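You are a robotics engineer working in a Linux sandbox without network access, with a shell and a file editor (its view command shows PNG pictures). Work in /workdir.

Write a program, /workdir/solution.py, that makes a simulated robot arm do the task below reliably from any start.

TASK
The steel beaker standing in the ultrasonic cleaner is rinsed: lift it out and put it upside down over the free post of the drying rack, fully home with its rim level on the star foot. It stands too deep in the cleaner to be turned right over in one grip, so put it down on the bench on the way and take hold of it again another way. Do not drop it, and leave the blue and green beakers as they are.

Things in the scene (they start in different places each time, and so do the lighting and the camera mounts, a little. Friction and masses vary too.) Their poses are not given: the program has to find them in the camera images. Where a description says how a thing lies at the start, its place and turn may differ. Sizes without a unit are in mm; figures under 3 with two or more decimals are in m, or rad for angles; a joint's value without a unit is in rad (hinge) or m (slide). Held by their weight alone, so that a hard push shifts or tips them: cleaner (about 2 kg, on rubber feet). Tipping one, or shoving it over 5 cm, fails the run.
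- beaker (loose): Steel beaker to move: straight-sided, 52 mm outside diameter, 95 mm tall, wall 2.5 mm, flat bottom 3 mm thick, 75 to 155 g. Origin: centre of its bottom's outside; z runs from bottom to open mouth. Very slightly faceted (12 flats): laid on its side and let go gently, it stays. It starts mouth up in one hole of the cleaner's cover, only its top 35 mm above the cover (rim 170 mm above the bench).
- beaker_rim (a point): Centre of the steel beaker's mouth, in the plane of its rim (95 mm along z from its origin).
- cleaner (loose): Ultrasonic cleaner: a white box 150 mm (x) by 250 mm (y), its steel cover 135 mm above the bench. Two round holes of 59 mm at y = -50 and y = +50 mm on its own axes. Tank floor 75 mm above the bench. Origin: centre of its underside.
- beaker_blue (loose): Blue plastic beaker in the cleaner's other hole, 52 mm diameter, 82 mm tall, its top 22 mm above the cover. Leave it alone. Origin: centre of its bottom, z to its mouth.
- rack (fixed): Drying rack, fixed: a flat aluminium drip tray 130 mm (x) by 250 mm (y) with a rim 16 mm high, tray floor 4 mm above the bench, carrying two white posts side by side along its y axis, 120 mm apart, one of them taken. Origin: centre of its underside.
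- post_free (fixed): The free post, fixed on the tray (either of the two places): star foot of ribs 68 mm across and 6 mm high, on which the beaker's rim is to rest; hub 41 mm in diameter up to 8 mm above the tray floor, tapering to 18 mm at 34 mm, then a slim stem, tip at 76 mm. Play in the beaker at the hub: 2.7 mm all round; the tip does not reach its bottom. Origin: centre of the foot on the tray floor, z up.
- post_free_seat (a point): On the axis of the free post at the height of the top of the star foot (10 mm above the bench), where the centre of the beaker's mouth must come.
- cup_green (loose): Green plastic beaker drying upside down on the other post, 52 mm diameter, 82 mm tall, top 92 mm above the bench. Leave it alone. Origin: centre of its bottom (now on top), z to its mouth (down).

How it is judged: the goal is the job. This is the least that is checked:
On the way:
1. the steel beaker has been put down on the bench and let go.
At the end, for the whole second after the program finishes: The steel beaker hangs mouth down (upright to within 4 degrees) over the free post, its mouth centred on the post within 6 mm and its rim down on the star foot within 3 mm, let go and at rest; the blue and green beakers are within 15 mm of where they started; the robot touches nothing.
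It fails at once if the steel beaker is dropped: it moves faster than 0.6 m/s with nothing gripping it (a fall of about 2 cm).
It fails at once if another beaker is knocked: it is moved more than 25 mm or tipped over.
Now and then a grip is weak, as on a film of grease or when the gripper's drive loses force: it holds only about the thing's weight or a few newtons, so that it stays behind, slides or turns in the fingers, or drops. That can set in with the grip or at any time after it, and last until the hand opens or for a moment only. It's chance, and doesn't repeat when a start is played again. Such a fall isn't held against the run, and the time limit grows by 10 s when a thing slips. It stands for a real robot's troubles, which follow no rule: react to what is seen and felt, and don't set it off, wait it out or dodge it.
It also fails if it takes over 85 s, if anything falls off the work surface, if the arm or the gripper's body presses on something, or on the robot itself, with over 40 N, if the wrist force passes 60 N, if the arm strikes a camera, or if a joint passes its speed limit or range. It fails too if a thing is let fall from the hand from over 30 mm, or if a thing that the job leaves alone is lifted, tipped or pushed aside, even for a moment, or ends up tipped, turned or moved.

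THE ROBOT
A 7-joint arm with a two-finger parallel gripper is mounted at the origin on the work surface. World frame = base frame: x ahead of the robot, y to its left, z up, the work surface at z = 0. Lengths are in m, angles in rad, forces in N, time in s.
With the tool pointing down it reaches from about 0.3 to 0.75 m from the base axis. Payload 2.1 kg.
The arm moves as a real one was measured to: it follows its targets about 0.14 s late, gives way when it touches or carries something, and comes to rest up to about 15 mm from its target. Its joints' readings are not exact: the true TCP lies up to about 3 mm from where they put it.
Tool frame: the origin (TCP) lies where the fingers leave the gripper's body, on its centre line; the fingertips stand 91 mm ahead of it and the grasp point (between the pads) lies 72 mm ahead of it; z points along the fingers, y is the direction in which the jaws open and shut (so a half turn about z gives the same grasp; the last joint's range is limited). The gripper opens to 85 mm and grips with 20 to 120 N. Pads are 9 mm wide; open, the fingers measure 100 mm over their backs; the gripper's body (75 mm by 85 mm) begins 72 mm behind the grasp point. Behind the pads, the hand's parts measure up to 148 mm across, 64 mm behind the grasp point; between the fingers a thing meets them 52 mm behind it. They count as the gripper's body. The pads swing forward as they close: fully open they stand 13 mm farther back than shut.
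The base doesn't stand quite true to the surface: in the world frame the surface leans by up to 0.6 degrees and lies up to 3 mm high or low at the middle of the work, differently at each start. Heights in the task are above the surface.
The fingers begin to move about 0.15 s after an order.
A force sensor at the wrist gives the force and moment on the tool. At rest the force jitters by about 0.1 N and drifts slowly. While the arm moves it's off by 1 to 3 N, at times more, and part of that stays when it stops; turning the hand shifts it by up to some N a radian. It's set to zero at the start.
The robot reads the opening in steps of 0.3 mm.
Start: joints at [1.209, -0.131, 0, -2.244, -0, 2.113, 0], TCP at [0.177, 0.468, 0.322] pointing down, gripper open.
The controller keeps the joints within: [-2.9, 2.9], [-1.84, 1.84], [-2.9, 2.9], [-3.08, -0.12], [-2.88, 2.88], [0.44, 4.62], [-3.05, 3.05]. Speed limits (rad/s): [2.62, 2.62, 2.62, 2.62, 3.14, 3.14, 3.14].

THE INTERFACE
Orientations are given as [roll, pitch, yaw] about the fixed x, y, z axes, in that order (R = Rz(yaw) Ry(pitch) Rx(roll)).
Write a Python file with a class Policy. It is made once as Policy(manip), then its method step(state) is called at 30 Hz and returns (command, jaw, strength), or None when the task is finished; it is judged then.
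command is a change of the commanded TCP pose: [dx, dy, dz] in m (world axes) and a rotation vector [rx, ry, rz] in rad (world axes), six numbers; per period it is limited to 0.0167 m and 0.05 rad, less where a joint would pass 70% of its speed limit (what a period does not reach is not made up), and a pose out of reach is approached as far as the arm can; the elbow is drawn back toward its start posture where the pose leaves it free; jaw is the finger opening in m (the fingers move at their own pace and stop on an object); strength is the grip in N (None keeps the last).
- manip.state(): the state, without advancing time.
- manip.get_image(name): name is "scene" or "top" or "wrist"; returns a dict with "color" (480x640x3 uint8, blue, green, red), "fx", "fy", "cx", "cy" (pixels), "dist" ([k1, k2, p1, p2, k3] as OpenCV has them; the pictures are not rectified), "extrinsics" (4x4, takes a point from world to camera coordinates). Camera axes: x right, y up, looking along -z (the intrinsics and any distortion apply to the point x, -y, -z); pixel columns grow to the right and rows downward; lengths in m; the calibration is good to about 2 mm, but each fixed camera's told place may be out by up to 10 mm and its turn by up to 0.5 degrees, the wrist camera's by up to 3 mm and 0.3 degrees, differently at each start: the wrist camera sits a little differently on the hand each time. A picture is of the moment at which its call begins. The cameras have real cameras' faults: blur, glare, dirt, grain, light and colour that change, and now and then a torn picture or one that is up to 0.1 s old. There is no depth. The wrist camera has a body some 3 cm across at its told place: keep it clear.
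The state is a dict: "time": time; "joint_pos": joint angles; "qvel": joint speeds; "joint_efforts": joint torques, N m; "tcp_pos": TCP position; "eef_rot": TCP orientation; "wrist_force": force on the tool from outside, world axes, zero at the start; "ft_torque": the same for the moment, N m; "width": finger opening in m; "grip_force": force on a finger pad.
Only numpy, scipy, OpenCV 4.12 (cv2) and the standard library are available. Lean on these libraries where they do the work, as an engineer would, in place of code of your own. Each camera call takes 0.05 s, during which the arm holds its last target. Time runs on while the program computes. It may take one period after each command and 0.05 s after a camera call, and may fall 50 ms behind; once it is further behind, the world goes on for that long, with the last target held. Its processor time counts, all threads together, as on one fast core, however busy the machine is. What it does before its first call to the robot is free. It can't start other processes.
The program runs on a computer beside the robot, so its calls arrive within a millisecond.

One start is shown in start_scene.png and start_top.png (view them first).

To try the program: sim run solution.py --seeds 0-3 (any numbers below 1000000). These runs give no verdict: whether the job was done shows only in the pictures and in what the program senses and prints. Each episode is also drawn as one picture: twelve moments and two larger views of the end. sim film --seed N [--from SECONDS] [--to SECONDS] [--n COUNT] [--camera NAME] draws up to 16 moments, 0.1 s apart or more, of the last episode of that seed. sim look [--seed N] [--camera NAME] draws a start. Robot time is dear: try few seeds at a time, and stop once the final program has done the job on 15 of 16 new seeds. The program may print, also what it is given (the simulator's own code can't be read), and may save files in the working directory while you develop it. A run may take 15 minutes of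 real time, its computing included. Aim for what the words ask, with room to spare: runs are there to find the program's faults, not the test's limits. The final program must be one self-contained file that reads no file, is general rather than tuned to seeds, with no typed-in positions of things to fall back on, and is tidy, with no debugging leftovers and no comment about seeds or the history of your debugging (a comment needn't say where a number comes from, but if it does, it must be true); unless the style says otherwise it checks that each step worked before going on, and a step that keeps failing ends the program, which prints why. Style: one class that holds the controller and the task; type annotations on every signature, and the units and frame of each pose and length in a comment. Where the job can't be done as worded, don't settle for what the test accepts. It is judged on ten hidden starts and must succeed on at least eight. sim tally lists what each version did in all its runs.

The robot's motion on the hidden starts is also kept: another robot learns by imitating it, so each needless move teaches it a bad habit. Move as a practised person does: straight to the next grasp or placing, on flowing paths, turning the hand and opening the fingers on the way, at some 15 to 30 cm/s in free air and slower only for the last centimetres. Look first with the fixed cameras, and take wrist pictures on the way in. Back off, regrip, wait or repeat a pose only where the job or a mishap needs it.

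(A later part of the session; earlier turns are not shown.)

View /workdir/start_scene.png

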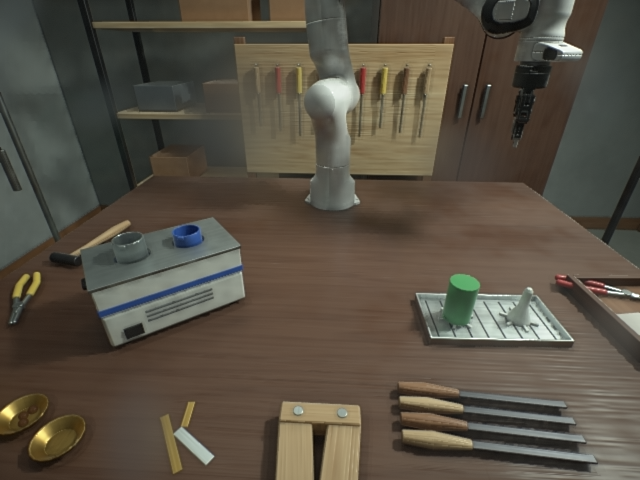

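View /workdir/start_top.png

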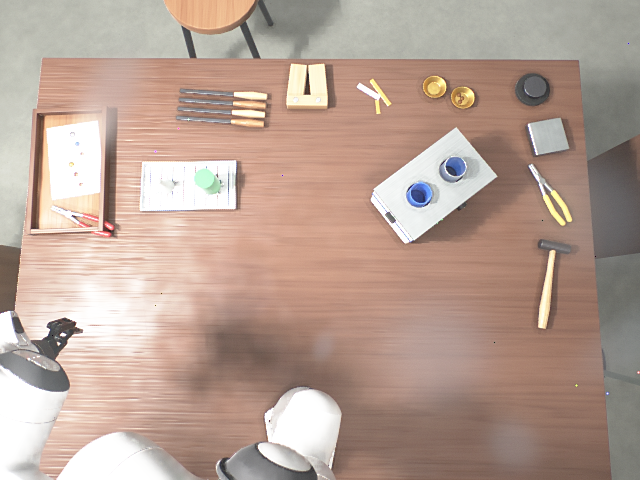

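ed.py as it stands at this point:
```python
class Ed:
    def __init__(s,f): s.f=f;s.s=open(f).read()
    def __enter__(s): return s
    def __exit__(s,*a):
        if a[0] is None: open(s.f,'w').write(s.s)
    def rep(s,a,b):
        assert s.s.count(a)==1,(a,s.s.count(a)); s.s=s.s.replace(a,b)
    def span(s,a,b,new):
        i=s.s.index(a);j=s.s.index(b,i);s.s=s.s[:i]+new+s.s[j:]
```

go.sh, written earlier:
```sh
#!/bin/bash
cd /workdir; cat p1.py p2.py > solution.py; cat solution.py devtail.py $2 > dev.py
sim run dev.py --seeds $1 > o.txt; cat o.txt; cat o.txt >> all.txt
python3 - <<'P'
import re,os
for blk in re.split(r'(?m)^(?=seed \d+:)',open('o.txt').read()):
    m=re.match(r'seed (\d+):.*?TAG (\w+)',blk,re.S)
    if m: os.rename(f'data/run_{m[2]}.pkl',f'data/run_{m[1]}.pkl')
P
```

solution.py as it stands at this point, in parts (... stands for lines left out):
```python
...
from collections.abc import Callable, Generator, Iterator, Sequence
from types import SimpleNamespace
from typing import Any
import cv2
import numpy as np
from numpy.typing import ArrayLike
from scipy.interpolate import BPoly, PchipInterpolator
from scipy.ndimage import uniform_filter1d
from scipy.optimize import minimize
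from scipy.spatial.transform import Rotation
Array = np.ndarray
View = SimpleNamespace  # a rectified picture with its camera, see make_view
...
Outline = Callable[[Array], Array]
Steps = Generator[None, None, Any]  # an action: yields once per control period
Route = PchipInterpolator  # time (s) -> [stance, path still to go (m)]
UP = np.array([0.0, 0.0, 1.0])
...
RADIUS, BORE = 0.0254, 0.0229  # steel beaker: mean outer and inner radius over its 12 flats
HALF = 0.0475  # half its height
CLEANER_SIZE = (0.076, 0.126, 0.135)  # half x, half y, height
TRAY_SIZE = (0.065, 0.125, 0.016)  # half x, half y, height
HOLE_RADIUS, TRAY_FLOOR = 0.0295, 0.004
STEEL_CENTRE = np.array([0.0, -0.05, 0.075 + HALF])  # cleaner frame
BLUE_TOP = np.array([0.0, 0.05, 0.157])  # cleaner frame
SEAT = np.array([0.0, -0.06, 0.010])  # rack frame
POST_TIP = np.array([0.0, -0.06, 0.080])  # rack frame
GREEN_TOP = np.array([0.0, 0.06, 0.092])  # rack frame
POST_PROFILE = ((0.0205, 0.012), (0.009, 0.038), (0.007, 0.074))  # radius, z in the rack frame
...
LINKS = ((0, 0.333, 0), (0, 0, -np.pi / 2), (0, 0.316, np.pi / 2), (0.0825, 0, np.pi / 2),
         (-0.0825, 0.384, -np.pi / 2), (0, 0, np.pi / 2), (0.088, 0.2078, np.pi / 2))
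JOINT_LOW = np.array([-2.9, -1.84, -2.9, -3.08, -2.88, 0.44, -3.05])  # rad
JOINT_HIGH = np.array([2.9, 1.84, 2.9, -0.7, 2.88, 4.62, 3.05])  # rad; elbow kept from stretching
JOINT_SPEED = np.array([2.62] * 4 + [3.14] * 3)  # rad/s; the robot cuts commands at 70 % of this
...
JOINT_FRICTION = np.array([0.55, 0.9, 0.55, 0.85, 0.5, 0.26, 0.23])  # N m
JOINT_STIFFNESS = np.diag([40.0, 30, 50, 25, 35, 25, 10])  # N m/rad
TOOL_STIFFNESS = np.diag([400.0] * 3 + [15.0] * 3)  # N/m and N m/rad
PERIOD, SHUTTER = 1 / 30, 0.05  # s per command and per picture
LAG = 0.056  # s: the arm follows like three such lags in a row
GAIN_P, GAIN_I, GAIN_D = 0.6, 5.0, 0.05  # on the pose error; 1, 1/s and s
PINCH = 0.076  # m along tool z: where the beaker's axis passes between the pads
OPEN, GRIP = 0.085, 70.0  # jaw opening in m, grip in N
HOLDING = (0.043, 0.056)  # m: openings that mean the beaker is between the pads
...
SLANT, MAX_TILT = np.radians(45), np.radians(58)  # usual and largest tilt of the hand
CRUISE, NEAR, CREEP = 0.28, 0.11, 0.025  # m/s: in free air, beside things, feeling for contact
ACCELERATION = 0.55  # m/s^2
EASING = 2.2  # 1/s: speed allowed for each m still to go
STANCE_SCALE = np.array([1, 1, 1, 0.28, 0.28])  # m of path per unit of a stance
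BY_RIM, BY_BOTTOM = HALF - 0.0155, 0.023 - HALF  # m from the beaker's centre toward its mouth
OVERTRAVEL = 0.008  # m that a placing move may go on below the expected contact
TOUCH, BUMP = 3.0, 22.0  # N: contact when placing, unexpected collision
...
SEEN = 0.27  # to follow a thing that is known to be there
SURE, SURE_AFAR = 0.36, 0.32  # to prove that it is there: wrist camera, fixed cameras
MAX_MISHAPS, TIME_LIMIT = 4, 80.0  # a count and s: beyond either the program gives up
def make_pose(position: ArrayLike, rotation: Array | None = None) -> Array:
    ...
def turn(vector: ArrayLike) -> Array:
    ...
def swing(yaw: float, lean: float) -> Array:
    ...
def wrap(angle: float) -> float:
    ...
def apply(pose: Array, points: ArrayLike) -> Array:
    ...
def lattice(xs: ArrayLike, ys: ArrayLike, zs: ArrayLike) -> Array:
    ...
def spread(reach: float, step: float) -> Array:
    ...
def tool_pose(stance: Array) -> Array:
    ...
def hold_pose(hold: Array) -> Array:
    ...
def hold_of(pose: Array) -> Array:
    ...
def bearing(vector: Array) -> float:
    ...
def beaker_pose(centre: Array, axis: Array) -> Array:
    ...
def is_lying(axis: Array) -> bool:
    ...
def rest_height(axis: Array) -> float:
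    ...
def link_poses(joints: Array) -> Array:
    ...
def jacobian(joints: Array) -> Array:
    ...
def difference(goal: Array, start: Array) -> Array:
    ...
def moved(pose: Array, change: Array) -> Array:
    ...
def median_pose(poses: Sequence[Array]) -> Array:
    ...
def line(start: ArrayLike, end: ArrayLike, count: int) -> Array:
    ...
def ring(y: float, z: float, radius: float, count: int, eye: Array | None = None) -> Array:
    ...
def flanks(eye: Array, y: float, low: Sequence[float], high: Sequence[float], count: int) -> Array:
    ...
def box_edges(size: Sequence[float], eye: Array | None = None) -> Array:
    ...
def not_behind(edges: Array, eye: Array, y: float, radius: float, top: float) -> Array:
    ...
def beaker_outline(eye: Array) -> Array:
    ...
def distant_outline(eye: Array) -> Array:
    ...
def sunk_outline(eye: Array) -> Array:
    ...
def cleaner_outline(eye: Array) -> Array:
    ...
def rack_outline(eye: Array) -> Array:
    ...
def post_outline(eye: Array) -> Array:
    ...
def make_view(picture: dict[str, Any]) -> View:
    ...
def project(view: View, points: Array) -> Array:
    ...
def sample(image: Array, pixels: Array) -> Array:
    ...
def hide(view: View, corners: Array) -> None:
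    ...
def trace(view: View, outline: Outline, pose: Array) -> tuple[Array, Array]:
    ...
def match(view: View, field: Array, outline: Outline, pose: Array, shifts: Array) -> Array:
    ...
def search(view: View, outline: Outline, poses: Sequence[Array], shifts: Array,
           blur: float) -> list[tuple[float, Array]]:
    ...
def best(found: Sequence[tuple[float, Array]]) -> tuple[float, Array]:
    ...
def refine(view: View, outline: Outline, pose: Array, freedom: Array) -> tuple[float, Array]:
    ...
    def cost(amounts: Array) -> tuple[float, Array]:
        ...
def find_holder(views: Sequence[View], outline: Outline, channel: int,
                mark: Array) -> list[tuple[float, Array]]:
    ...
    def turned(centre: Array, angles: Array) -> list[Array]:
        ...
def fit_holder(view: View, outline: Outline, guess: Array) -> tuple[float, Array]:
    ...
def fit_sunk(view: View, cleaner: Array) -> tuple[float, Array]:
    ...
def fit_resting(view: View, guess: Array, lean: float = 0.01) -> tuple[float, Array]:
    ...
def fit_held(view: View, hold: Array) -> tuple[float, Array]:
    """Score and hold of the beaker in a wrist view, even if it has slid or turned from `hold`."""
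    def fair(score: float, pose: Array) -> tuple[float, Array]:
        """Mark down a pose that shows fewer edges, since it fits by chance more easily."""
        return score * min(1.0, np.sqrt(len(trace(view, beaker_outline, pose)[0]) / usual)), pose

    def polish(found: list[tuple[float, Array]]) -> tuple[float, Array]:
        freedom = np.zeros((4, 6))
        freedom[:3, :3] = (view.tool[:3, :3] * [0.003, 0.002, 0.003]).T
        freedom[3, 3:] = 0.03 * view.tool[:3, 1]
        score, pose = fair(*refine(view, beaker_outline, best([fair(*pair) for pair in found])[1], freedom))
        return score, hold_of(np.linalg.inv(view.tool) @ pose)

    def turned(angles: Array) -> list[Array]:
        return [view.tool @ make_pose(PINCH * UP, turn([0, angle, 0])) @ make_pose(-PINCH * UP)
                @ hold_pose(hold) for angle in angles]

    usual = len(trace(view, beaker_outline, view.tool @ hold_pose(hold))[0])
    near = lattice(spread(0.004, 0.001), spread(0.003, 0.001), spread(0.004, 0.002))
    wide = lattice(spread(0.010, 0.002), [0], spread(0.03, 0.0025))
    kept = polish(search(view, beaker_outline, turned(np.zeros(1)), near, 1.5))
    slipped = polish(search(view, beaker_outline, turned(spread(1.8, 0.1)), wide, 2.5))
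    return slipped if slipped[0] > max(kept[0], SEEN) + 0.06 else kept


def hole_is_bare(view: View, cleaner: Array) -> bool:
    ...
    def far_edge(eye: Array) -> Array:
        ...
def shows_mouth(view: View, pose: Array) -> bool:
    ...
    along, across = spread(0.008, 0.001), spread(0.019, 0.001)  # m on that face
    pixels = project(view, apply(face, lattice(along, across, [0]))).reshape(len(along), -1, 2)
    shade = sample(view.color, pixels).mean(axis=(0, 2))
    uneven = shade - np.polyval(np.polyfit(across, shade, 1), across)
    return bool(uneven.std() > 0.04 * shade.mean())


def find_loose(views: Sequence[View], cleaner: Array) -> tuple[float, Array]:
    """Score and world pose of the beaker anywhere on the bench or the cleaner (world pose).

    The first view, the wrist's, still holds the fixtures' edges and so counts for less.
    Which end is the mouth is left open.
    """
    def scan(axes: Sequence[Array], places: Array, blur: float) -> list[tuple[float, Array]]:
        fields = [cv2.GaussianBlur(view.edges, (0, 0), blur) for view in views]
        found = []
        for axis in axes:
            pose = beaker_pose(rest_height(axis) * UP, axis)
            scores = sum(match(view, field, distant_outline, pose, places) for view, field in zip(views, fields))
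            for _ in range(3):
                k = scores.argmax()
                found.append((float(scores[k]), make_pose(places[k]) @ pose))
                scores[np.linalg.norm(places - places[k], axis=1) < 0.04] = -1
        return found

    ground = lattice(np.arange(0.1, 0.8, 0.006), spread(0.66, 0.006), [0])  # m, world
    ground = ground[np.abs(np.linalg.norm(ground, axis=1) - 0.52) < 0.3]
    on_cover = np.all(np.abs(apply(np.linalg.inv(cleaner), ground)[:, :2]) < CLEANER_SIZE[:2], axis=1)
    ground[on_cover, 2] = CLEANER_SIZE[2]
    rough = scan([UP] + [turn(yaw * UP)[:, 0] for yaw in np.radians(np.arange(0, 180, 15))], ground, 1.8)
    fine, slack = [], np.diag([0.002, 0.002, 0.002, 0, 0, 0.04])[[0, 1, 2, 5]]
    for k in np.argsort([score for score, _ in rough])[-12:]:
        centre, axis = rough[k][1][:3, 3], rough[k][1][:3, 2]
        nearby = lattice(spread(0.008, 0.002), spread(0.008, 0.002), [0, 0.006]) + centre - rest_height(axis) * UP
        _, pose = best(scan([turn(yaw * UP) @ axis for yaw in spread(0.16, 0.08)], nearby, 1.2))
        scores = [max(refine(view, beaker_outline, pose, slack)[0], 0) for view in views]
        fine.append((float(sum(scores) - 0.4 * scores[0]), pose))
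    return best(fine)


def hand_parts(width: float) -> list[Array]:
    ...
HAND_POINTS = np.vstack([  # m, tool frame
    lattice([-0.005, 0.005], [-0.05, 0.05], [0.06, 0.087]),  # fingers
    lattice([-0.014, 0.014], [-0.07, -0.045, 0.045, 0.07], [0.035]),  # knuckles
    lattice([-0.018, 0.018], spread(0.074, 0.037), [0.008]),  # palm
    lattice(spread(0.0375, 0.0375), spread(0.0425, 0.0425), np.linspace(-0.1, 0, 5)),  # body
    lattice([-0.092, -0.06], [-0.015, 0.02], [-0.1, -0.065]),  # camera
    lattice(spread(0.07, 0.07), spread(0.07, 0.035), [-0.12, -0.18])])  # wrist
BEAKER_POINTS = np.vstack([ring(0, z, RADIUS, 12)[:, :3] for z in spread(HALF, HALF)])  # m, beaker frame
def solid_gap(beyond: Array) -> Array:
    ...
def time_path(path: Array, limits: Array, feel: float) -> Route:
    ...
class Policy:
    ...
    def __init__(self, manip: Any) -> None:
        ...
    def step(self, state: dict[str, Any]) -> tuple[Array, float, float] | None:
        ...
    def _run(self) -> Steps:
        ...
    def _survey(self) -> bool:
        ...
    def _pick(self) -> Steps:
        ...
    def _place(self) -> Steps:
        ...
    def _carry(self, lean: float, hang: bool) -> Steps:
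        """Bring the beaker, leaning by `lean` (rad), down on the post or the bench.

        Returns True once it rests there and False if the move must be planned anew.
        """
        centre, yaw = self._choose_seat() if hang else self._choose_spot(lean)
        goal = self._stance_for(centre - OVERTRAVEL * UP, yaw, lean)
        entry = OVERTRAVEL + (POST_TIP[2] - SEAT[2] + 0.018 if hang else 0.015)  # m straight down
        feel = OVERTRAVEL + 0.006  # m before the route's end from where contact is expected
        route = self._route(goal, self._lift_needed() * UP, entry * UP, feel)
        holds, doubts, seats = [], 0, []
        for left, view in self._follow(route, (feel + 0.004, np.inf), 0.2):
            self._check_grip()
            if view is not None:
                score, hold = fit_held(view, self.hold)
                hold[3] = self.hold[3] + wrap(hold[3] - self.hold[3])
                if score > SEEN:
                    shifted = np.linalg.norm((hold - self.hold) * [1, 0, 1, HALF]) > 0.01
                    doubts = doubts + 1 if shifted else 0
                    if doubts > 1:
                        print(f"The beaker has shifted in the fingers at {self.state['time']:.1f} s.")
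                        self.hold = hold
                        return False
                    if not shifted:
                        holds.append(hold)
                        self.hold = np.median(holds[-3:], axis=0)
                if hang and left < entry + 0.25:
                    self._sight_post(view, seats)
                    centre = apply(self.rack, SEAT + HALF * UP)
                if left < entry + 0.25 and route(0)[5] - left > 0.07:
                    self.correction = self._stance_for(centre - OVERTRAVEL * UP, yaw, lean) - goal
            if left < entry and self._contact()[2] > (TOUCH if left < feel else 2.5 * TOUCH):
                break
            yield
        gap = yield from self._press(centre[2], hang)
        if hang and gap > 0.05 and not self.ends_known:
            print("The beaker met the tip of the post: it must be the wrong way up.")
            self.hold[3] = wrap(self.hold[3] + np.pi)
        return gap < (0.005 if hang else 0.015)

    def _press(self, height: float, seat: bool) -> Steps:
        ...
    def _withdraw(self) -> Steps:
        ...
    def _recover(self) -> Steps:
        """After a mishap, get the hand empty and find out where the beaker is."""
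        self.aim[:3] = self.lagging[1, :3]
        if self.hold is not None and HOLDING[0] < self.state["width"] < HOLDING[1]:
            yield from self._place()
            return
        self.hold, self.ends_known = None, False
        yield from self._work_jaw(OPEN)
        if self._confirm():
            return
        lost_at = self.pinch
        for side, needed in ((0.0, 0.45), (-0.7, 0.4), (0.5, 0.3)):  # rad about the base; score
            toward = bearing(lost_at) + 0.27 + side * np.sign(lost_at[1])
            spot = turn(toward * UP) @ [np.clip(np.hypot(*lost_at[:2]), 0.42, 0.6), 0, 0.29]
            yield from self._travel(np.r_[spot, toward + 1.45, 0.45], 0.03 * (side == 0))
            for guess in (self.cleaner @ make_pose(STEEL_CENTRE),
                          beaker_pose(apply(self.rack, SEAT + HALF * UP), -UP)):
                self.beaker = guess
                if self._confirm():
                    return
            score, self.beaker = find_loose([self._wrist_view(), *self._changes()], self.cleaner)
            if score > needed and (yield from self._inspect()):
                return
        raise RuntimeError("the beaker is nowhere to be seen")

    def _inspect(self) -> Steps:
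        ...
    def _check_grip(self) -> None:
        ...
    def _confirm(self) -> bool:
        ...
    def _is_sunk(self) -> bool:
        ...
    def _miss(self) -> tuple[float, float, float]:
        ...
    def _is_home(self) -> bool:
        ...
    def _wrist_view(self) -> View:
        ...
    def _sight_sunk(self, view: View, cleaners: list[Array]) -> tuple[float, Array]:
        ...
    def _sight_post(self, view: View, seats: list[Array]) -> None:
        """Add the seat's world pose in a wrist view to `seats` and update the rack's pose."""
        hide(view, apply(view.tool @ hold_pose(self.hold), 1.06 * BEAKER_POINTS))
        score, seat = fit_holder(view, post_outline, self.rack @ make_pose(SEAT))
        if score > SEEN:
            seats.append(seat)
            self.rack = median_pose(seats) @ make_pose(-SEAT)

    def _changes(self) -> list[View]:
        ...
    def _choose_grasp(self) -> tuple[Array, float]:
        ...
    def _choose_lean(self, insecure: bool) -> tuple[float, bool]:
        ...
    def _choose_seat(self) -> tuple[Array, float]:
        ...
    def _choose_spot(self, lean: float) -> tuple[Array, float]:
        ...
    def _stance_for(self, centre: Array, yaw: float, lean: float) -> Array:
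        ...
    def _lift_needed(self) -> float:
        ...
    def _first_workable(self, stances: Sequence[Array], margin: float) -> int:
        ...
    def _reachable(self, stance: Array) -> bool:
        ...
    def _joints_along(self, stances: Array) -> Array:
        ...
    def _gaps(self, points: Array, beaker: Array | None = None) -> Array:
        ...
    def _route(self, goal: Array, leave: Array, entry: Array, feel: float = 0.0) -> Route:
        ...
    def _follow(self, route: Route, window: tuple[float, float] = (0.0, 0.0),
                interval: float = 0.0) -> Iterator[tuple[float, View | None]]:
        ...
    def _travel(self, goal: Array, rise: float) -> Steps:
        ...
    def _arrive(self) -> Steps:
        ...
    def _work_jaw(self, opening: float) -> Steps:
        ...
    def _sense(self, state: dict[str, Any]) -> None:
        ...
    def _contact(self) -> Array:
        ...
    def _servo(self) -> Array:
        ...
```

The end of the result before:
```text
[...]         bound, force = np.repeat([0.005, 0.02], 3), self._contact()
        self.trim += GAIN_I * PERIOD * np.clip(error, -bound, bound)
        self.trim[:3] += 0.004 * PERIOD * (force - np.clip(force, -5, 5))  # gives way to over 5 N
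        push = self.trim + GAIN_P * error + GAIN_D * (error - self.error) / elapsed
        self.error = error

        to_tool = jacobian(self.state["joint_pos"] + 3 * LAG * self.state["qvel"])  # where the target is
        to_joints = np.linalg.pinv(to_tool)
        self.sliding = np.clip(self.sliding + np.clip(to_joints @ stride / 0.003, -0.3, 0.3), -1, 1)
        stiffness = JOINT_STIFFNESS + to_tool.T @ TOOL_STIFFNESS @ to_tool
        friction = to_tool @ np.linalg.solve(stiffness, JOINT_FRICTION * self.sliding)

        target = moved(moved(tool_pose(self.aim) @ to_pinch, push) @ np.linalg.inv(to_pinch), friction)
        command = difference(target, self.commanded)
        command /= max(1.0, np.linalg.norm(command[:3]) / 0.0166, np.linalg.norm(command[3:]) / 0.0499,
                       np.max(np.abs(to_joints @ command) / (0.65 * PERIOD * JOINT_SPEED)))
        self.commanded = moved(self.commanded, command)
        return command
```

```bash
cd /workdir && ls; ls data | head -80; cat fits.py; cat t12.py; cat inj.py; cat go.sh; cat dev.py | tail -80
```

```bash
cd /workdir && cat fake.py; cat fake2.py
```

```text
a.png
all.txt
b.png
c.png
d.png
data
dev.py
devtail.py
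ed.py
exp1.py
fake.py
fake2.py
fit.py
fits.py
go.sh
i1.py
inj.py
kin.py
mont.py
o.txt
p1.py
p2.py
pics
plot.py
probe.py
rv.py
solution.py
start_scene.png
start_top.png
summ.py
surro.py
t1.py
t10.py
t11.py
t12.py
t13.py
t14.py
t2.py
t3.py
t4.py
t5.py
t6.py
t7.py
t8.py
t9.py
vis.py
exp1.pkl
run_0.pkl
run_1.pkl
run_10.pkl
run_11.pkl
run_12.pkl
run_13.pkl
run_14.pkl
run_15.pkl
run_16.pkl
run_17.pkl
run_18.pkl
run_19.pkl
run_2.pkl
run_3.pkl
run_4.pkl
run_5.pkl
run_6.pkl
run_7.pkl
run_8.pkl
run_9.pkl
run_902.pkl
run_903.pkl
run_999.pkl
start_0.pkl
start_1.pkl
start_10.pkl
start_11.pkl
start_12.pkl
start_13.pkl
start_14.pkl
start_15.pkl
start_16.pkl
start_17.pkl
start_18.pkl
start_19.pkl
start_2.pkl
start_3.pkl
start_4.pkl
start_5.pkl
start_6.pkl
start_7.pkl
start_8.pkl
start_9.pkl
from rv import *
L,P=load(sys.argv[1]);a,b=(map(float,sys.argv[2:4]) if len(sys.argv)>2 else (0,99));j=.085
for l in L:
    if not a<=l[0]['time']<=b: continue
    if l[4]!=j: j=l[4];print('%.2f JAW'%l[0]['time'],j,'err',(apply(tool(l[0]),PINCH*UP)-l[1][:3])*1e3,'F',l[0]['wrist_force']-l[6])
    for n,r in l[5]:
        if n=='shows_mouth':print(n,r);continue
        x=r[1];print('%.2f %-26s %.2f'%(l[0]['time'],n,r[0]),(x*[1e3,1e3,1e3,57.3]).round(1) if x.ndim==1 else np.r_[(x[:3,3]*1e3).round(1),x[:3,2]])
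from rv import *
import solution as S,time
for s in map(int,sys.argv[1:]):
    L,P=load(s)
    class M:
        def state(m):return m.st
        def get_image(m,n):return m.q.pop(0)[2]
    m=M();m.st=P[0][1];pol=Policy(m);m.q=P[:2];pol._survey()
    for k in [i for i,p in enumerate(P) if p[0]=='scene'][1:]:
        m.q=P[k-2:k+1];m.st=m.q[0][1];pol.cleaner,pol.rack=m.q[0][3]['cleaner'],m.q[0][3]['rack'];t=time.process_time()
        r=find_loose([pol._wrist_view(),*pol._changes()],pol.cleaner);print(s,round(r[0],2),r[1][:3,3],r[1][:3,2],round(time.process_time()-t,2))
        if hasattr(S,'DBG'):
            for d in S.DBG[::-1]:print('    ',*d)
            S.DBG.clear()
_I={'n':0,'j':OPEN,'t':None,'t0':None,'w':.049}
def INJECT(s,r):
    k,cond,slack=PLAN
    if s.jaw!=_I['j']:
        _I['j']=s.jaw
        if s.jaw==0:_I['n']+=1;_I['t']=s.state['time']
    if _I['n']==k and _I['t0'] is None and s.hold is not None and cond(s,s.state['time']-_I['t']): _I['t0']=s.state['time'];print('INJECT',_I['t0'],s.pinch)
    if slack and _I['t0'] is not None and _I['n']==k and s.jaw==0:
        _I['w']+=np.clip((s.state['grip_force']-slack)*6e-6,-5e-5,1.2e-4);return r[0],_I['w'],20
    if _I['t0'] is not None and s.state['time']-_I['t0']<.4: return r[0],.056,r[2]
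    return r
#!/bin/bash
cd /workdir; cat p1.py p2.py > solution.py; cat solution.py devtail.py $2 > dev.py
sim run dev.py --seeds $1 > o.txt; cat o.txt; cat o.txt >> all.txt
python3 - <<'P'
import re,os
for blk in re.split(r'(?m)^(?=seed \d+:)',open('o.txt').read()):
    m=re.match(r'seed (\d+):.*?TAG (\w+)',blk,re.S)
    if m: os.rename(f'data/run_{m[2]}.pkl',f'data/run_{m[1]}.pkl')
P
        self.state = state
        self.tool = make_pose(state["tcp_pos"], Rotation.from_euler("xyz", state["eef_rot"]).as_matrix())
        self.pinch = apply(self.tool, PINCH * UP)

    def _contact(self) -> Array:
        """Force (N, world) of whatever touches the hand or the held beaker."""
        return self.state["wrist_force"] - self.idle_force

    def _servo(self) -> Array:
        """The TCP change (m, rad; world) that keeps the soft, sticking arm on the aim, one lag behind."""
        self._sense(self.manip.state())
        elapsed, self.sent_at = max(self.state["time"] - self.sent_at, PERIOD), self.state["time"]
        for k in (1, 2, 3):
            self.lagging[k] += (1 - np.exp(-elapsed / LAG)) * (self.lagging[k - 1] - self.lagging[k])
        stride = difference(tool_pose(self.aim), tool_pose(self.lagging[0]))
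        self.lagging[0] = self.aim

        to_pinch = make_pose(PINCH * UP)
        error = difference(tool_pose(self.lagging[3]) @ to_pinch, self.tool @ to_pinch)
        bound, force = np.repeat([0.005, 0.02], 3), self._contact()
        self.trim += GAIN_I * PERIOD * np.clip(error, -bound, bound)
        self.trim[:3] += 0.004 * PERIOD * (force - np.clip(force, -5, 5))  # gives way to over 5 N
        push = self.trim + GAIN_P * error + GAIN_D * (error - self.error) / elapsed
        self.error = error

        to_tool = jacobian(self.state["joint_pos"] + 3 * LAG * self.state["qvel"])  # where the target is
        to_joints = np.linalg.pinv(to_tool)
        self.sliding = np.clip(self.sliding + np.clip(to_joints @ stride / 0.003, -0.3, 0.3), -1, 1)
        stiffness = JOINT_STIFFNESS + to_tool.T @ TOOL_STIFFNESS @ to_tool
        friction = to_tool @ np.linalg.solve(stiffness, JOINT_FRICTION * self.sliding)

        target = moved(moved(tool_pose(self.aim) @ to_pinch, push) @ np.linalg.inv(to_pinch), friction)
        command = difference(target, self.commanded)
        command /= max(1.0, np.linalg.norm(command[:3]) / 0.0166, np.linalg.norm(command[3:]) / 0.0499,
                       np.max(np.abs(to_joints @ command) / (0.65 * PERIOD * JOINT_SPEED)))
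        self.commanded = moved(self.commanded, command)
        return command


import pickle as _pk, zlib as _zl, traceback as _tb
_Base = Policy
class _M:
    def __init__(s, m): s.m = m; s.pics = []; s.p = None
    def state(s): return s.m.state()
    def get_image(s, n):
        st = s.m.state(); im = s.m.get_image(n)
        cp = lambda k: None if getattr(s.p, k, None) is None else np.array(getattr(s.p, k))
        s.pics.append((n, st, im, {k: cp(k) for k in ('hold', 'beaker', 'cleaner', 'rack')})); return im
class Policy(_Base):
    def __init__(s, m):
        s._m = _M(m); s._m.p = s; s._log = []; super().__init__(s._m)
    def step(s, st):
        try: r = super().step(st)
        except Exception: print(_tb.format_exc()); r = None
        if r is not None and 'INJECT' in globals(): r = INJECT(s, r)
        s._log.append((s.state, s.aim.copy(), s.lagging[3].copy(), s.commanded.copy(), s.jaw, list(_FITS), s.idle_force.copy())); _FITS.clear()
        if not hasattr(s, '_f'):
            tag = '%08x' % _zl.crc32(np.array(s._m.pics[0][2]['extrinsics']).tobytes()); print('TAG', tag)
            s._f = open('/workdir/data/run_%s.pkl' % tag, 'wb')
        _pk.dump((s._log, s._m.pics), s._f); s._f.flush(); s._log = []; s._m.pics = []
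        return r
_FITS=[]
def _spy(name):
    f=globals()[name]
    def g(*a,**k):
        r=f(*a,**k); _FITS.append((name+('_'+a[1].__name__ if callable(a[1]) else ''),_pk.loads(_pk.dumps(r)))); return r
    globals()[name]=g
for _n in ('fit_holder','fit_sunk','fit_resting','fit_held','find_loose','shows_mouth'): _spy(_n)
_I={'n':0,'j':OPEN,'t':None,'t0':None,'w':.049}
def INJECT(s,r):
    k,cond,slack=PLAN
    if s.jaw!=_I['j']:
        _I['j']=s.jaw
        if s.jaw==0:_I['n']+=1;_I['t']=s.state['time']
    if _I['n']==k and _I['t0'] is None and s.hold is not None and cond(s,s.state['time']-_I['t']): _I['t0']=s.state['time'];print('INJECT',_I['t0'],s.pinch)
    if slack and _I['t0'] is not None and _I['n']==k and s.jaw==0:
        _I['w']+=np.clip((s.state['grip_force']-slack)*6e-6,-5e-5,1.2e-4);return r[0],_I['w'],20
    if _I['t0'] is not None and s.state['time']-_I['t0']<.4: return r[0],.056,r[2]
    return r
PLAN=(2,lambda s,t:t>2 and s.aim[4]<-.7,0)
```

```text
"""stand-in world: surrogate arm, stubbed vision"""
import os;os.environ['OMP_NUM_THREADS']='1'
import numpy as np,sys,pickle,io,contextlib,time
import solution as S
from solution import *
from surro import Arm
XS=[np.array([1.3,1.2,1,1.3,.8,.35,.4,1,1,1,1,1,1.,1,.04,.25]),np.array([0.4,0.869,0.546,0.695,0.445,0.335,0.205,0.605,0.85,1.47,0.679,0.894,1.937,0.7,0.047,0.2])]
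class World:
    def __init__(w,seed,model=1,event=None):
        r=w.r=np.random.default_rng(seed);w.arm=Arm(XS[model]);w.event=event
        w.cl=make_pose([r.uniform(.37,.66),r.uniform(-.44,-.21),0],turn(UP*(r.uniform(-.7,.7)+np.pi*r.integers(2))))
        w.rk=make_pose([r.uniform(.39,.66),r.uniform(.15,.35),0],turn(UP*(r.uniform(-.27,.27)+np.pi*r.integers(2))))
        w.b=w.cl@make_pose(STEEL_CENTRE);w.held=None;w.width=.085;w.F=np.zeros(3);w.jaws=[.085]*4;w.grips=0;w.tg=0
    def state(w):
        T=link_poses(w.arm.q)[-1];w.T=T
        return dict(time=w.arm.t,joint_pos=w.arm.q.copy(),qvel=w.arm.v.copy(),tcp_pos=T[:3,3],eef_rot=Rotation.from_matrix(T[:3,:3]).as_euler('xyz'),wrist_force=w.F+w.r.normal(0,.3,3),width=w.width,grip_force=70.*(w.held is not None))
    def run(w,c,jaw):
        w.arm.cmd(c);w.arm.run(1/30);T=link_poses(w.arm.q)[-1];w.jaws.append(jaw);j=w.jaws[-5]
        if w.held is not None:w.b=T@w.held
        w.width+=np.clip(j-w.width,-.005,.005);p=apply(np.linalg.inv(w.b),apply(T,PINCH*UP))
        if w.width<.048 and w.width>.04 and np.hypot(*p[:2])<.015 and abs(p[2])<HALF:
            w.width=.048
            if w.held is None:w.held=hold_pose(hold_of(np.linalg.inv(T)@w.b)*[1,0,1,1]);w.grips+=1;w.tg=w.arm.t;print('grip %.1f'%w.arm.t,(p*1e3).round(1))
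        elif w.held is not None: w.held=None;print('release %.1f'%w.arm.t,w.b[:3,3].round(3),w.b[:3,2].round(2),w.F.round(1))
        w.F=np.zeros(3)
        if w.held is not None:
            w.b=T@w.held;low=apply(w.b,BEAKER_POINTS)[:,2].min();on=np.hypot(*(w.b[:3,3]-apply(w.rk,SEAT))[:2])<.02
            w.F[2]=min(40,2500*max(0,((.01 if w.b[2,2]<0 else .08) if on else 0)-low))-1.2
        w.arm.ext[:3]=w.F
        if w.event:w.event(w,T)
def episode(seed,model=1,event=None,save=False):
    w=World(seed,model,event)
    near=lambda a,b,d=.025:.5*(np.linalg.norm(a[:3,3]-b[:3,3])<d and abs(a[:3,2]@b[:3,2])>.9)
    S.fit_holder=lambda v,o,g,*a:(.5,w.cl if o is S.cleaner_outline else w.rk@make_pose(SEAT))
    S.fit_sunk=lambda v,c:(near(w.b,c@make_pose(STEEL_CENTRE),.01),make_pose(w.b[:3,3],c[:3,:3]))
    S.fit_resting=lambda v,g,*a:(near(w.b,g),make_pose(w.b[:3,3],turn(np.cross(g[:3,2],w.b[:3,2])*np.sign(g[:3,2]@w.b[:3,2]))@g[:3,:3]))
    S.fit_held=lambda v,h,*a:(.5,hold_of(np.linalg.inv(v.tool)@w.b))
    S.find_loose=lambda *a:(.9,beaker_pose(w.b[:3,3],UP if abs(w.b[2,2])>.7 else w.b[:3,2]*np.sign(w.b[1,2])))
    S.shows_mouth=lambda v,p:((v.eye-w.b[:3,3])@w.b[:3,2]>0)!=getattr(w,'lie',False)
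    class P(S.Policy):
        def _survey(s):
            s.cleaner=make_pose(w.r.normal(0,.006,3)*[1,1,0])@w.cl;s.rack=make_pose(w.r.normal(0,.005,3)*[1,1,0])@w.rk;s.beaker=s.cleaner@make_pose(STEEL_CENTRE);return True
        def _wrist_view(s):
            s._sense(w.state());v=View(tool=s.tool,eye=apply(s.tool,[-.075,0,-.08]));w.arm.run(.05);return v
        def _changes(s):return []
    S.hide=lambda *a:None;S.hole_is_bare=lambda v,c:not S.fit_sunk(v,c)[0]
    out=io.StringIO();L=[];gap=np.full(6,9.);gb=np.full(6,9.);slow=0;hb=9
    with contextlib.redirect_stdout(out):
        p=P(w);tr=View(cleaner=w.cl,rack=w.rk)
        while w.arm.t<90:
            t0=time.process_time();r=p.step(w.state());slow=max(slow,time.process_time()-t0)
            if r is None:break
            L.append((p.state,p.aim.copy(),p.lagging[3].copy(),p.commanded,p.jaw,[],p.idle_force.copy()));w.run(*r[:2])
            g=S.Policy._gaps(tr,apply(w.T,HAND_POINTS),w.b).min(1);gap=np.minimum(gap,g[:6]);hb=min(hb,g[6])
            if w.held is not None and np.hypot(*(w.b[:3,3]-apply(w.cl,STEEL_CENTRE))[:2])>.01 and np.hypot(*(w.b[:3,3]-apply(w.rk,SEAT))[:2])>.015:gb=np.minimum(gb,S.Policy._gaps(tr,apply(w.b,BEAKER_POINTS)).min(1))
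    if save:pickle.dump((L,[]),open('data/run_999.pkl','wb'))
    q=np.array([l[0]['joint_pos'] for l in L]);from kin import LO,HI;m=np.minimum(q-LO,HI-q).min(0)
    miss=(apply(w.b,HALF*UP)-apply(w.rk,SEAT))*1e3
    return '%d t=%.1f miss=%.1f az=%.2f hand%s b=%d beaker%s lim=%.2f(q%d) cpu=%.2f | %s'%(seed,w.arm.t,np.linalg.norm(miss),w.b[2,2],(gap*1e3).astype(int),hb*1e3,(gb[1:]*1e3).astype(int),m.min(),m.argmin()+1,slow,out.getvalue().replace('\n','; '))
if __name__=='__main__':
    from multiprocessing import Pool
    if len(sys.argv)==2: print(episode(int(sys.argv[1]),save=True))
    else:
        with Pool(4) as p:
            for r in p.imap(episode,range(int(sys.argv[1]),int(sys.argv[2]))):print(r)
from fake import *
def mk(kind,seed):
    r=np.random.default_rng(seed+99);k=r.integers(1,3);t0=r.uniform(.3,3);dur=r.choice([.5,1.,99]);st={}
    def ev(w,T):
        if w.held is None or w.grips!=k or not t0<w.arm.t-w.tg<t0+dur:return
        if kind=='turn':
            p=apply(T,PINCH*UP);arm=w.b[:3,3]-p;tq=np.cross(arm/np.linalg.norm(arm),-UP)@T[:3,1]
            if abs(tq)>.15 and apply(w.b,BEAKER_POINTS)[:,2].min()>.003:w.held=make_pose(PINCH*UP,turn([0,.08*np.sign(tq),0]))@make_pose(-PINCH*UP)@w.held
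        else:
            while 1:
                a=r.uniform(0,7);ax=[turn(a*UP)[:,0],UP,-UP][r.choice(3,p=[.7,.15,.15])];c=np.r_[r.uniform(.3,.68),r.uniform(-.3,.3),rest_height(ax)]
                if S.Policy._gaps(View(cleaner=w.cl,rack=w.rk),apply(beaker_pose(c,ax),BEAKER_POINTS))[1:].min()>0 and np.linalg.norm(c-T[:3,3])>.17:break
            w.held=None;w.b=beaker_pose(c,ax);w.width=.039;w.lie=kind=='lie';print('DROP',c.round(2),ax.round(1))
    return ev
def f(a):
    import re
    return a[0]+' '+re.sub(r'(grip \S+) \[.*?\]|(release \S+) \[.*?\] (\[.*?\]) \[.*?\]',lambda m:m[1] or m[2]+' z'+m[3].strip('[]').split()[-1],episode(a[1],event=mk(*a))).replace('The beaker has shifted in the fingers at','SHIFT').replace('the beaker is ','').replace('release','rel')
if __name__=='__main__':
    from multiprocessing import Pool
    with Pool(4) as p:
        for r in p.imap(f,[('turn',s) for s in range(16)]+[('drop',s) for s in range(16,44)]+[('lie',s) for s in range(44,48)]):print(r)
```

```bash
cd /workdir && cat rv.py | head -30; cat > t15.py <<'E'
from rv import *
for s in map(int,sys.argv[1:]):
    L,P=load(s);out=[]
    for l in L:
        for n,r in l[5]:
            if n=='fit_held': out.append('%.1f:%.2f/%.0f/%.0fN'%(l[0]['time'],r[0],np.degrees(r[1][3]),l[0]['grip_force']))
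    print(s,' '.join(out));print()
E
python3 t15.py 4 19 3 5 13 14 15 16 17 18
```

```text
import pickle,sys,numpy as np,cv2
from solution import *
from plot import plot
np.set_printoptions(precision=3,suppress=True,linewidth=170)
def load(s):
    L,P=[],[];f=open(f'data/run_{s}.pkl','rb')
    while 1:
        try:a,b=pickle.load(f)
        except Exception:return L,P
        L+=a;P+=b
def tool(st): return make_pose(st['tcp_pos'],Rotation.from_euler('xyz',st['eef_rot']).as_matrix())
def wview(p):
    v=make_view(p[2]);v.tool=tool(p[1])
    for part in hand_parts(p[1]['width']):hide(v,apply(v.tool,part))
    return v
def draw(v,o,pose,im,col=(0,0,255)):
    for p in project(v,trace(v,o,pose)[0]): cv2.circle(im,tuple(np.clip(np.round(p*16),-1e6,1e6).astype(int)),16,col,-1,cv2.LINE_AA,4)
def sheet(I,fn,cols=4,sc=.75):
    I=[cv2.resize(i,None,fx=sc,fy=sc,interpolation=cv2.INTER_AREA) for i in I]
    while len(I)%cols:I.append(I[0]*0)
    cv2.imwrite(fn,np.vstack([np.hstack(I[i:i+cols]) for i in range(0,len(I),cols)]))
if __name__=='__main__':
    L,P=load(sys.argv[1]);g=lambda k:np.array([l[0][k] for l in L]);t=g('time')
    G=np.array([apply(tool(l[0]),PINCH*UP) for l in L]);E=np.array([difference(tool(l[0])@make_pose(PINCH*UP),tool_pose(l[2])@make_pose(PINCH*UP)) for l in L])
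    V=np.array([jacobian(l[0]['joint_pos'])@l[0]['qvel'] for l in L])
    plot(t,[('pinch',G),('err mm',E[:,:3]*1e3),('rot',np.degrees(E[:,3:])),('speed',np.c_[np.linalg.norm(V[:,:3],axis=1),.28*np.linalg.norm(V[:,3:],axis=1)]),('q',g('joint_pos')),('F',g('wrist_force')),('w,grip',np.c_[g('width')*1e3,g('grip_force')])],'a.png',H=190)
    a,b,k=(float(sys.argv[2]),float(sys.argv[3]),int(sys.argv[4])) if len(sys.argv)>2 else (0,99,2)
    I=[]
    for p in [p for p in P if p[0]=='wrist' and a<=p[1]['time']<=b][::k]:
        v=wview(p);im=v.color.astype(np.uint8);cv2.drawContours(im,cv2.findContours(1-v.clear,cv2.RETR_LIST,1)[0],-1,(0,255,0))
4 5.7:0.44/-44/75N 6.0:0.46/-44/74N 6.4:0.53/-44/74N 6.7:0.45/-44/74N 7.0:0.46/-44/74N 7.3:0.45/-45/74N 7.7:0.48/-45/74N 8.0:0.48/-45/74N 8.4:0.47/-45/74N 8.7:0.46/-45/74N 9.1:0.46/-45/75N 13.6:0.48/-135/74N 13.9:0.48/-135/45N 14.3:0.48/-135/18N 14.6:0.57/-135/4N 15.0:0.67/-158/0N 15.3:0.42/143/0N 15.4:0.31/147/0N 15.7:0.02/142/0N 16.1:0.45/164/0N 16.1:0.45/163/0N 16.5:0.03/164/0N 16.8:0.01/165/0N 17.2:0.04/164/0N 17.5:0.02/164/0N

19 4.8:0.39/-43/73N 5.1:0.39/-42/73N 5.5:0.47/-44/38N 5.8:0.41/-43/18N 6.1:0.39/-44/7N 6.4:0.34/-41/4N 6.8:0.39/-12/0N 7.1:0.05/-43/0N 7.5:0.03/-44/0N 7.8:0.05/-43/0N 8.2:0.03/-44/0N 22.8:0.42/-134/74N 23.1:0.43/-134/74N 23.5:0.45/-134/74N 23.8:0.47/-134/74N 24.1:0.54/-135/74N 24.5:0.51/-134/74N 24.8:0.59/-134/74N 25.1:0.59/-135/74N 25.5:0.57/-134/74N 25.8:0.55/-134/74N 26.2:0.57/-134/74N

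3 4.8:0.46/-44/74N 5.2:0.49/-45/27N 5.5:0.53/-45/27N 5.9:0.50/-45/27N 6.2:0.46/-17/80N 6.5:0.49/-41/80N 6.8:0.45/-40/80N 7.2:0.44/-40/80N 7.5:0.46/-41/80N 11.7:0.50/-137/74N 12.0:0.47/-136/74N 12.4:0.55/-136/74N 12.7:0.61/-137/74N 13.1:0.63/-137/74N 13.4:0.81/-137/74N 13.7:0.78/-137/74N 14.0:0.66/-137/74N 14.4:0.68/-137/74N

5 5.2:0.39/-43/75N 5.6:0.46/-44/74N 5.9:0.55/-45/74N 6.3:0.45/-45/74N 6.6:0.40/-44/74N 6.9:0.37/-44/74N 7.2:0.38/-45/74N 7.6:0.46/-45/74N 7.9:0.48/-45/74N 8.3:0.47/-45/74N 8.6:0.46/-45/74N 13.2:0.45/-136/74N 13.6:0.43/-136/74N 13.9:0.55/-135/74N 14.3:0.50/-136/74N 14.6:0.51/-136/74N 14.9:0.53/-135/74N 15.2:0.49/-136/74N 15.6:0.64/-136/74N 15.9:0.47/-142/0N 16.3:0.03/-137/0N

13 5.5:0.45/-45/76N 5.8:0.45/-43/75N 6.2:0.53/-45/75N 6.5:0.46/-45/75N 6.8:0.56/-44/75N 7.1:0.41/-44/75N 7.5:0.38/-44/75N 7.8:0.44/-45/75N 8.2:0.56/-45/75N 8.5:0.57/-45/75N 8.9:0.57/-45/75N 9.2:0.55/-45/75N 13.4:0.54/-135/74N 13.8:0.56/-135/74N 14.1:0.59/-135/74N 14.5:0.52/-135/74N 14.8:0.50/-135/74N 15.1:0.59/-135/74N 15.4:0.67/-135/74N 15.8:0.69/-135/74N 16.1:0.67/-136/74N 16.5:0.61/-136/74N 16.8:0.61/-136/74N

14 5.2:0.41/-42/74N 5.5:0.48/-42/74N 5.9:0.49/-43/74N 6.2:0.48/-44/74N 6.5:0.43/-44/74N 6.9:0.43/-43/74N 7.2:0.32/-43/74N 7.5:0.36/-44/74N 7.9:0.42/-45/74N 8.2:0.46/-45/74N 8.6:0.44/-45/74N 13.0:0.44/-135/75N 13.3:0.42/-135/75N 13.7:0.54/-135/75N 14.0:0.54/-135/75N 14.3:0.58/-135/75N 14.7:0.56/-135/75N 15.0:0.72/-135/75N 15.3:0.72/-135/75N 15.7:0.64/-135/75N 16.0:0.63/-135/75N 16.4:0.61/-135/75N

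15 5.2:0.47/-45/73N 5.5:0.44/-43/72N 5.9:0.50/-45/72N 6.2:0.51/-45/72N 6.5:0.50/-45/72N 6.8:0.50/-45/72N 7.2:0.54/-45/72N 7.5:0.52/-45/72N 7.9:0.43/-45/73N 8.2:0.42/-46/73N 8.6:0.39/-45/73N 13.3:0.49/-135/73N 13.7:0.51/-136/73N 14.0:0.43/-136/73N 14.3:0.46/-136/73N 14.7:0.31/-136/73N 15.0:0.41/-136/73N 15.3:0.50/-136/73N 15.7:0.53/-136/73N 16.0:0.50/-137/73N 16.4:0.43/-136/73N

16 5.3:0.41/-44/74N 5.7:0.45/-43/74N 6.0:0.52/-44/74N 6.4:0.51/-44/74N 6.7:0.46/-44/74N 7.0:0.43/-43/74N 7.3:0.44/-45/74N 7.7:0.44/-44/74N 8.0:0.49/-45/74N 8.4:0.45/-45/74N 8.7:0.41/-44/74N 13.3:0.52/-135/74N 13.6:0.52/-135/74N 14.0:0.46/-135/74N 14.3:0.50/-136/74N 14.6:0.52/-135/74N 15.0:0.43/-135/74N 15.3:0.63/-135/74N 15.6:0.60/-135/74N 16.0:0.56/-136/74N 16.3:0.58/-136/74N

17 5.4:0.38/-44/74N 5.8:0.40/-43/74N 6.1:0.50/-45/74N 6.5:0.44/-45/74N 6.8:0.44/-45/74N 7.1:0.39/-44/74N 7.4:0.44/-45/74N 7.8:0.47/-45/74N 8.1:0.49/-45/74N 8.5:0.49/-45/74N 8.8:0.48/-45/74N 13.1:0.40/-136/75N 13.5:0.40/-136/74N 13.8:0.47/-136/74N 14.2:0.50/-136/74N 14.5:0.49/-136/74N 14.8:0.51/-136/74N 15.1:0.46/-136/74N 15.5:0.53/-136/74N 15.8:0.61/-136/74N 16.2:0.56/-136/74N 16.5:0.47/-136/74N

18 4.8:0.39/-43/76N 5.2:0.43/-43/75N 5.5:0.51/-44/75N 5.8:0.50/-44/75N 6.2:0.40/-44/75N 6.5:0.43/-44/75N 6.8:0.41/-45/75N 7.2:0.39/-45/75N 7.5:0.44/-45/75N 7.8:0.44/-45/75N 8.2:0.39/-45/75N 12.7:0.40/-135/74N 13.0:0.40/-135/74N 13.4:0.38/-135/74N 13.7:0.44/-135/74N 14.0:0.43/-135/74N 14.3:0.39/-136/74N 14.7:0.51/-136/74N 15.0:0.54/-136/74N 15.4:0.57/-136/74N 15.7:0.46/-136/74N
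```

```bash
cd /workdir && python3 - <<'E'
from ed import Ed
with Ed('p1.py') as e:
    e.rep("usual = len(trace(view, beaker_outline, view.tool @ hold_pose(hold))[0])","usual = max(len(trace(view, beaker_outline, view.tool @ hold_pose(hold))[0]), 90)")
    e.rep('''def find_loose(views: Sequence[View], cleaner: Array) -> tuple[float, Array]:
    """Score and world pose of the beaker anywhere on the bench or the cleaner (world pose).
''','''def find_loose(views: Sequence[View], cleaner: Array, rack: Array) -> tuple[float, Array]:
    """Score and world pose of the beaker anywhere on the bench or the cover, given the fixtures' world poses.
''')
    e.rep('''    ground = lattice(np.arange(0.1, 0.8, 0.006), spread(0.66, 0.006), [0])  # m, world
    ground = ground[np.abs(np.linalg.norm(ground, axis=1) - 0.52) < 0.3]
''','''    ground = lattice(np.arange(0.1, 0.86, 0.006), spread(0.66, 0.006), [0])  # m, world
    ground = ground[np.abs(np.linalg.norm(ground, axis=1) - 0.55) < 0.33]
    for top in (apply(cleaner, BLUE_TOP), apply(rack, GREEN_TOP)):  # these have much the same outline
        ground = ground[np.linalg.norm((ground - top)[:, :2], axis=1) > 0.04]
''')
with Ed('p2.py') as e:
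    e.rep("*self._changes()], self.cleaner)","*self._changes()], self.cleaner, self.rack)")
    e.rep("holds, doubts, seats = [], 0, []","holds, seats, doubts, absences = [], [], 0, 0")
    e.rep('''                if score > SEEN:
                    shifted =''','''                absences += score < SEEN / 2 and self.state["grip_force"] < 0.5
                if absences > 1:
                    self.hold = None
                    raise RuntimeError("the beaker is neither seen nor felt in the fingers")
                if score > SEEN:
                    shifted =''')
E
cat p1.py p2.py > solution.py; sed -i 's/,pol.cleaner);print/,pol.cleaner,pol.rack);print/' t12.py; python3 t12.py 4 5 9 10 11 19
python3 - <<'E'
from rv import *
for s,a,b in((4,15,17.6),(19,6.5,8.3),(13,0,3)):
    L,P=load(s);print(s,np.array([l[0]['grip_force'] for l in L if a<l[0]['time']<b]).round(2))
    print(apply(P[-1][3]['rack'],GREEN_TOP))
E
```

```text
4 0.35 [0.846 0.032 0.025] [ 0.997 -0.08   0.   ] 4.56
4 0.17 [ 0.576 -0.29   0.16 ] [-0.966  0.259  0.   ] 4.4
4 0.3 [ 0.862 -0.088  0.025] [0.5   0.866 0.   ] 4.69
9 0.47 [0.574 0.028 0.025] [0.259 0.966 0.   ] 4.66
9 0.97 [0.578 0.026 0.025] [0.259 0.966 0.   ] 4.59
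10 0.95 [ 0.57  -0.08   0.025] [0. 1. 0.] 4.49
11 0.83 [0.552 0.18  0.025] [0.159 0.987 0.   ] 4.49
19 0.79 [ 0.404 -0.038  0.025] [0.159 0.987 0.   ] 4.26
4 [0. 0. 0. 0. 0. 0. 0. 0. 0. 0. 0. 0. 0. 0. 0. 0. 0. 0. 0. 0. 0. 0. 0. 0. 0. 0. 0. 0. 0. 0. 0. 0. 0. 0. 0. 0. 0. 0. 0. 0. 0. 0. 0. 0. 0. 0. 0. 0. 0. 0. 0. 0. 0. 0. 0. 0.
 0. 0. 0. 0. 0. 0. 0. 0.]
[0.592 0.313 0.092]
19 [3.17 2.2  0.47 0.02 0.21 0.   0.   0.   0.   0.   0.   0.   0.   0.   0.   0.   0.   0.   0.   0.   0.   0.   0.   0.   0.   0.   0.   0.   0.   0.   0.   0.   0.
 0.   0.   0.   0.   0.   0.   0.   0.   0.   0.   0.   0.   0.  ]
[0.572 0.226 0.092]
13 [0. 0. 0. 0. 0. 0. 0. 0. 0. 0. 0. 0. 0. 0. 0. 0. 0. 0. 0. 0. 0. 0. 0. 0. 0. 0. 0. 0. 0. 0. 0. 0. 0. 0. 0. 0. 0. 0. 0. 0. 0. 0. 0. 0. 0. 0. 0. 0. 0. 0. 0. 0. 0. 0. 0. 0.
 0. 0. 0. 0. 0. 0. 0. 0. 0. 0. 0. 0. 0. 0. 0. 0. 0. 0. 0. 0. 0. 0. 0.]
[0.422 0.391 0.093]
```

```bash
cd /workdir && python3 - <<'E'
from ed import Ed
with Ed('p1.py') as e:
    e.rep("np.arange(0.1, 0.86, 0.006)","np.arange(0.1, 0.8, 0.006)")
    e.rep("- 0.55) < 0.33]","- 0.52) < 0.3]")
with Ed('p2.py') as e:
    e.rep("the beaker is nowhere to be seen","the beaker is nowhere to be seen within reach")
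E
cat p1.py p2.py > solution.py; OMP_NUM_THREADS=1 python3 t12.py 4 9 10 11 19
cat > t16.py <<'E'
from rv import *
for s in map(int,sys.argv[1:]):
    L,P=load(s);out=[]
    for p in P:
        if p[0]=='wrist' and p[3]['hold'] is not None:
            h=p[3]['hold'];r=fit_held(wview(p),h);d=np.degrees(wrap(r[1][3]-h[3]))
            if r[0]<SEEN or abs(d)>8: out.append('%.1f:%.2f/%+.0f/%.0fN'%(p[1]['time'],r[0],d,p[1]['grip_force']))
    print(s,' '.join(out))
E
OMP_NUM_THREADS=1 python3 t16.py 0 1 3 4 6 7 8 12 13 14 15 16 17 18 19
```

```bash
cd /workdir && sleep 20; python3 fake.py 0 8 | cut -c1-130; python3 fake2.py > f2.txt; grep -c Done f2.txt; grep -v Done f2.txt | cut -c1-400
```

```text
4 0.26 [0.594 0.182 0.025] [-0.159  0.987  0.   ] 1.12
4 0.25 [ 0.54  -0.282  0.16 ] [-0.966  0.259  0.   ] 1.09
4 0.16 [0.536 0.32  0.031] [-0.259  0.966  0.   ] 1.15
9 0.47 [0.574 0.028 0.025] [0.259 0.966 0.   ] 1.28
9 0.97 [0.578 0.026 0.025] [0.259 0.966 0.   ] 1.25
10 0.95 [ 0.57  -0.08   0.025] [0. 1. 0.] 1.2
11 0.83 [0.552 0.18  0.025] [0.159 0.987 0.   ] 1.27
19 0.79 [ 0.404 -0.038  0.025] [0.159 0.987 0.   ] 1.22
0 6.2:0.14/-0/74N
1 
3 
4 14.9:0.67/-23/0N 15.2:0.42/-81/0N 15.7:0.02/-1/0N 16.0:0.44/+21/0N 16.4:0.03/-0/0N 16.8:0.01/+1/0N 17.1:0.04/+0/0N 17.5:0.02/-1/0N
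6 
7 8.8:0.06/+0/0N
8 
12 
13 
14 
15 
16 
17 
18 
19 6.7:0.39/+32/0N 7.0:0.05/-0/0N 7.4:0.03/-1/0N 7.8:0.05/+0/0N 8.1:0.03/-0/0N
```

```text
0 t=18.5 miss=2.0 az=-1.00 hand[10  4 51 21 69 34] b=19 beaker[20 95 22 93 33] lim=0.52(q7) cpu=0.04 | grip 5.0 [ 1.4  0.7 30.2]; 
1 t=18.2 miss=2.2 az=-1.00 hand[ 9  6 52 40 16 34] b=20 beaker[13 81 52 25 36] lim=0.20(q4) cpu=0.07 | grip 4.4 [-0.7 -0.9 30.9]; 
2 t=18.2 miss=2.5 az=-1.00 hand[10  3 35 20 77 35] b=19 beaker[28 61 27 94 21] lim=0.51(q4) cpu=0.06 | grip 4.9 [ 1.1 -0.6 29. ]; 
3 t=18.1 miss=2.4 az=-1.00 hand[10  6 37 43 23 34] b=19 beaker[29 69 61 25 46] lim=0.42(q4) cpu=0.05 | grip 4.6 [-1.   0.4 31. ]; 
4 t=18.0 miss=2.5 az=-1.00 hand[10  4 51 46 59 33] b=19 beaker[20 70 63 89 25] lim=0.47(q7) cpu=0.04 | grip 4.8 [-1.2  1.1 30.4]; 
5 t=17.8 miss=2.2 az=-1.00 hand[10  5 37 66 74 35] b=19 beaker[24 64 61 93 25] lim=0.21(q4) cpu=0.04 | grip 4.5 [-1.3 -0.4 30.9]; 
6 t=18.0 miss=2.0 az=-1.00 hand[11  4 51 67 64 34] b=20 beaker[14 83 62 97 33] lim=0.40(q7) cpu=0.05 | grip 4.7 [-1.4 -0.3 29.9]; 
7 t=17.7 miss=2.5 az=-1.00 hand[10  6 51 66 91 34] b=20 beaker[ 8 76 63 90 27] lim=0.30(q7) cpu=0.06 | grip 4.3 [-1.1 -0.2 31.2]; 
48
```

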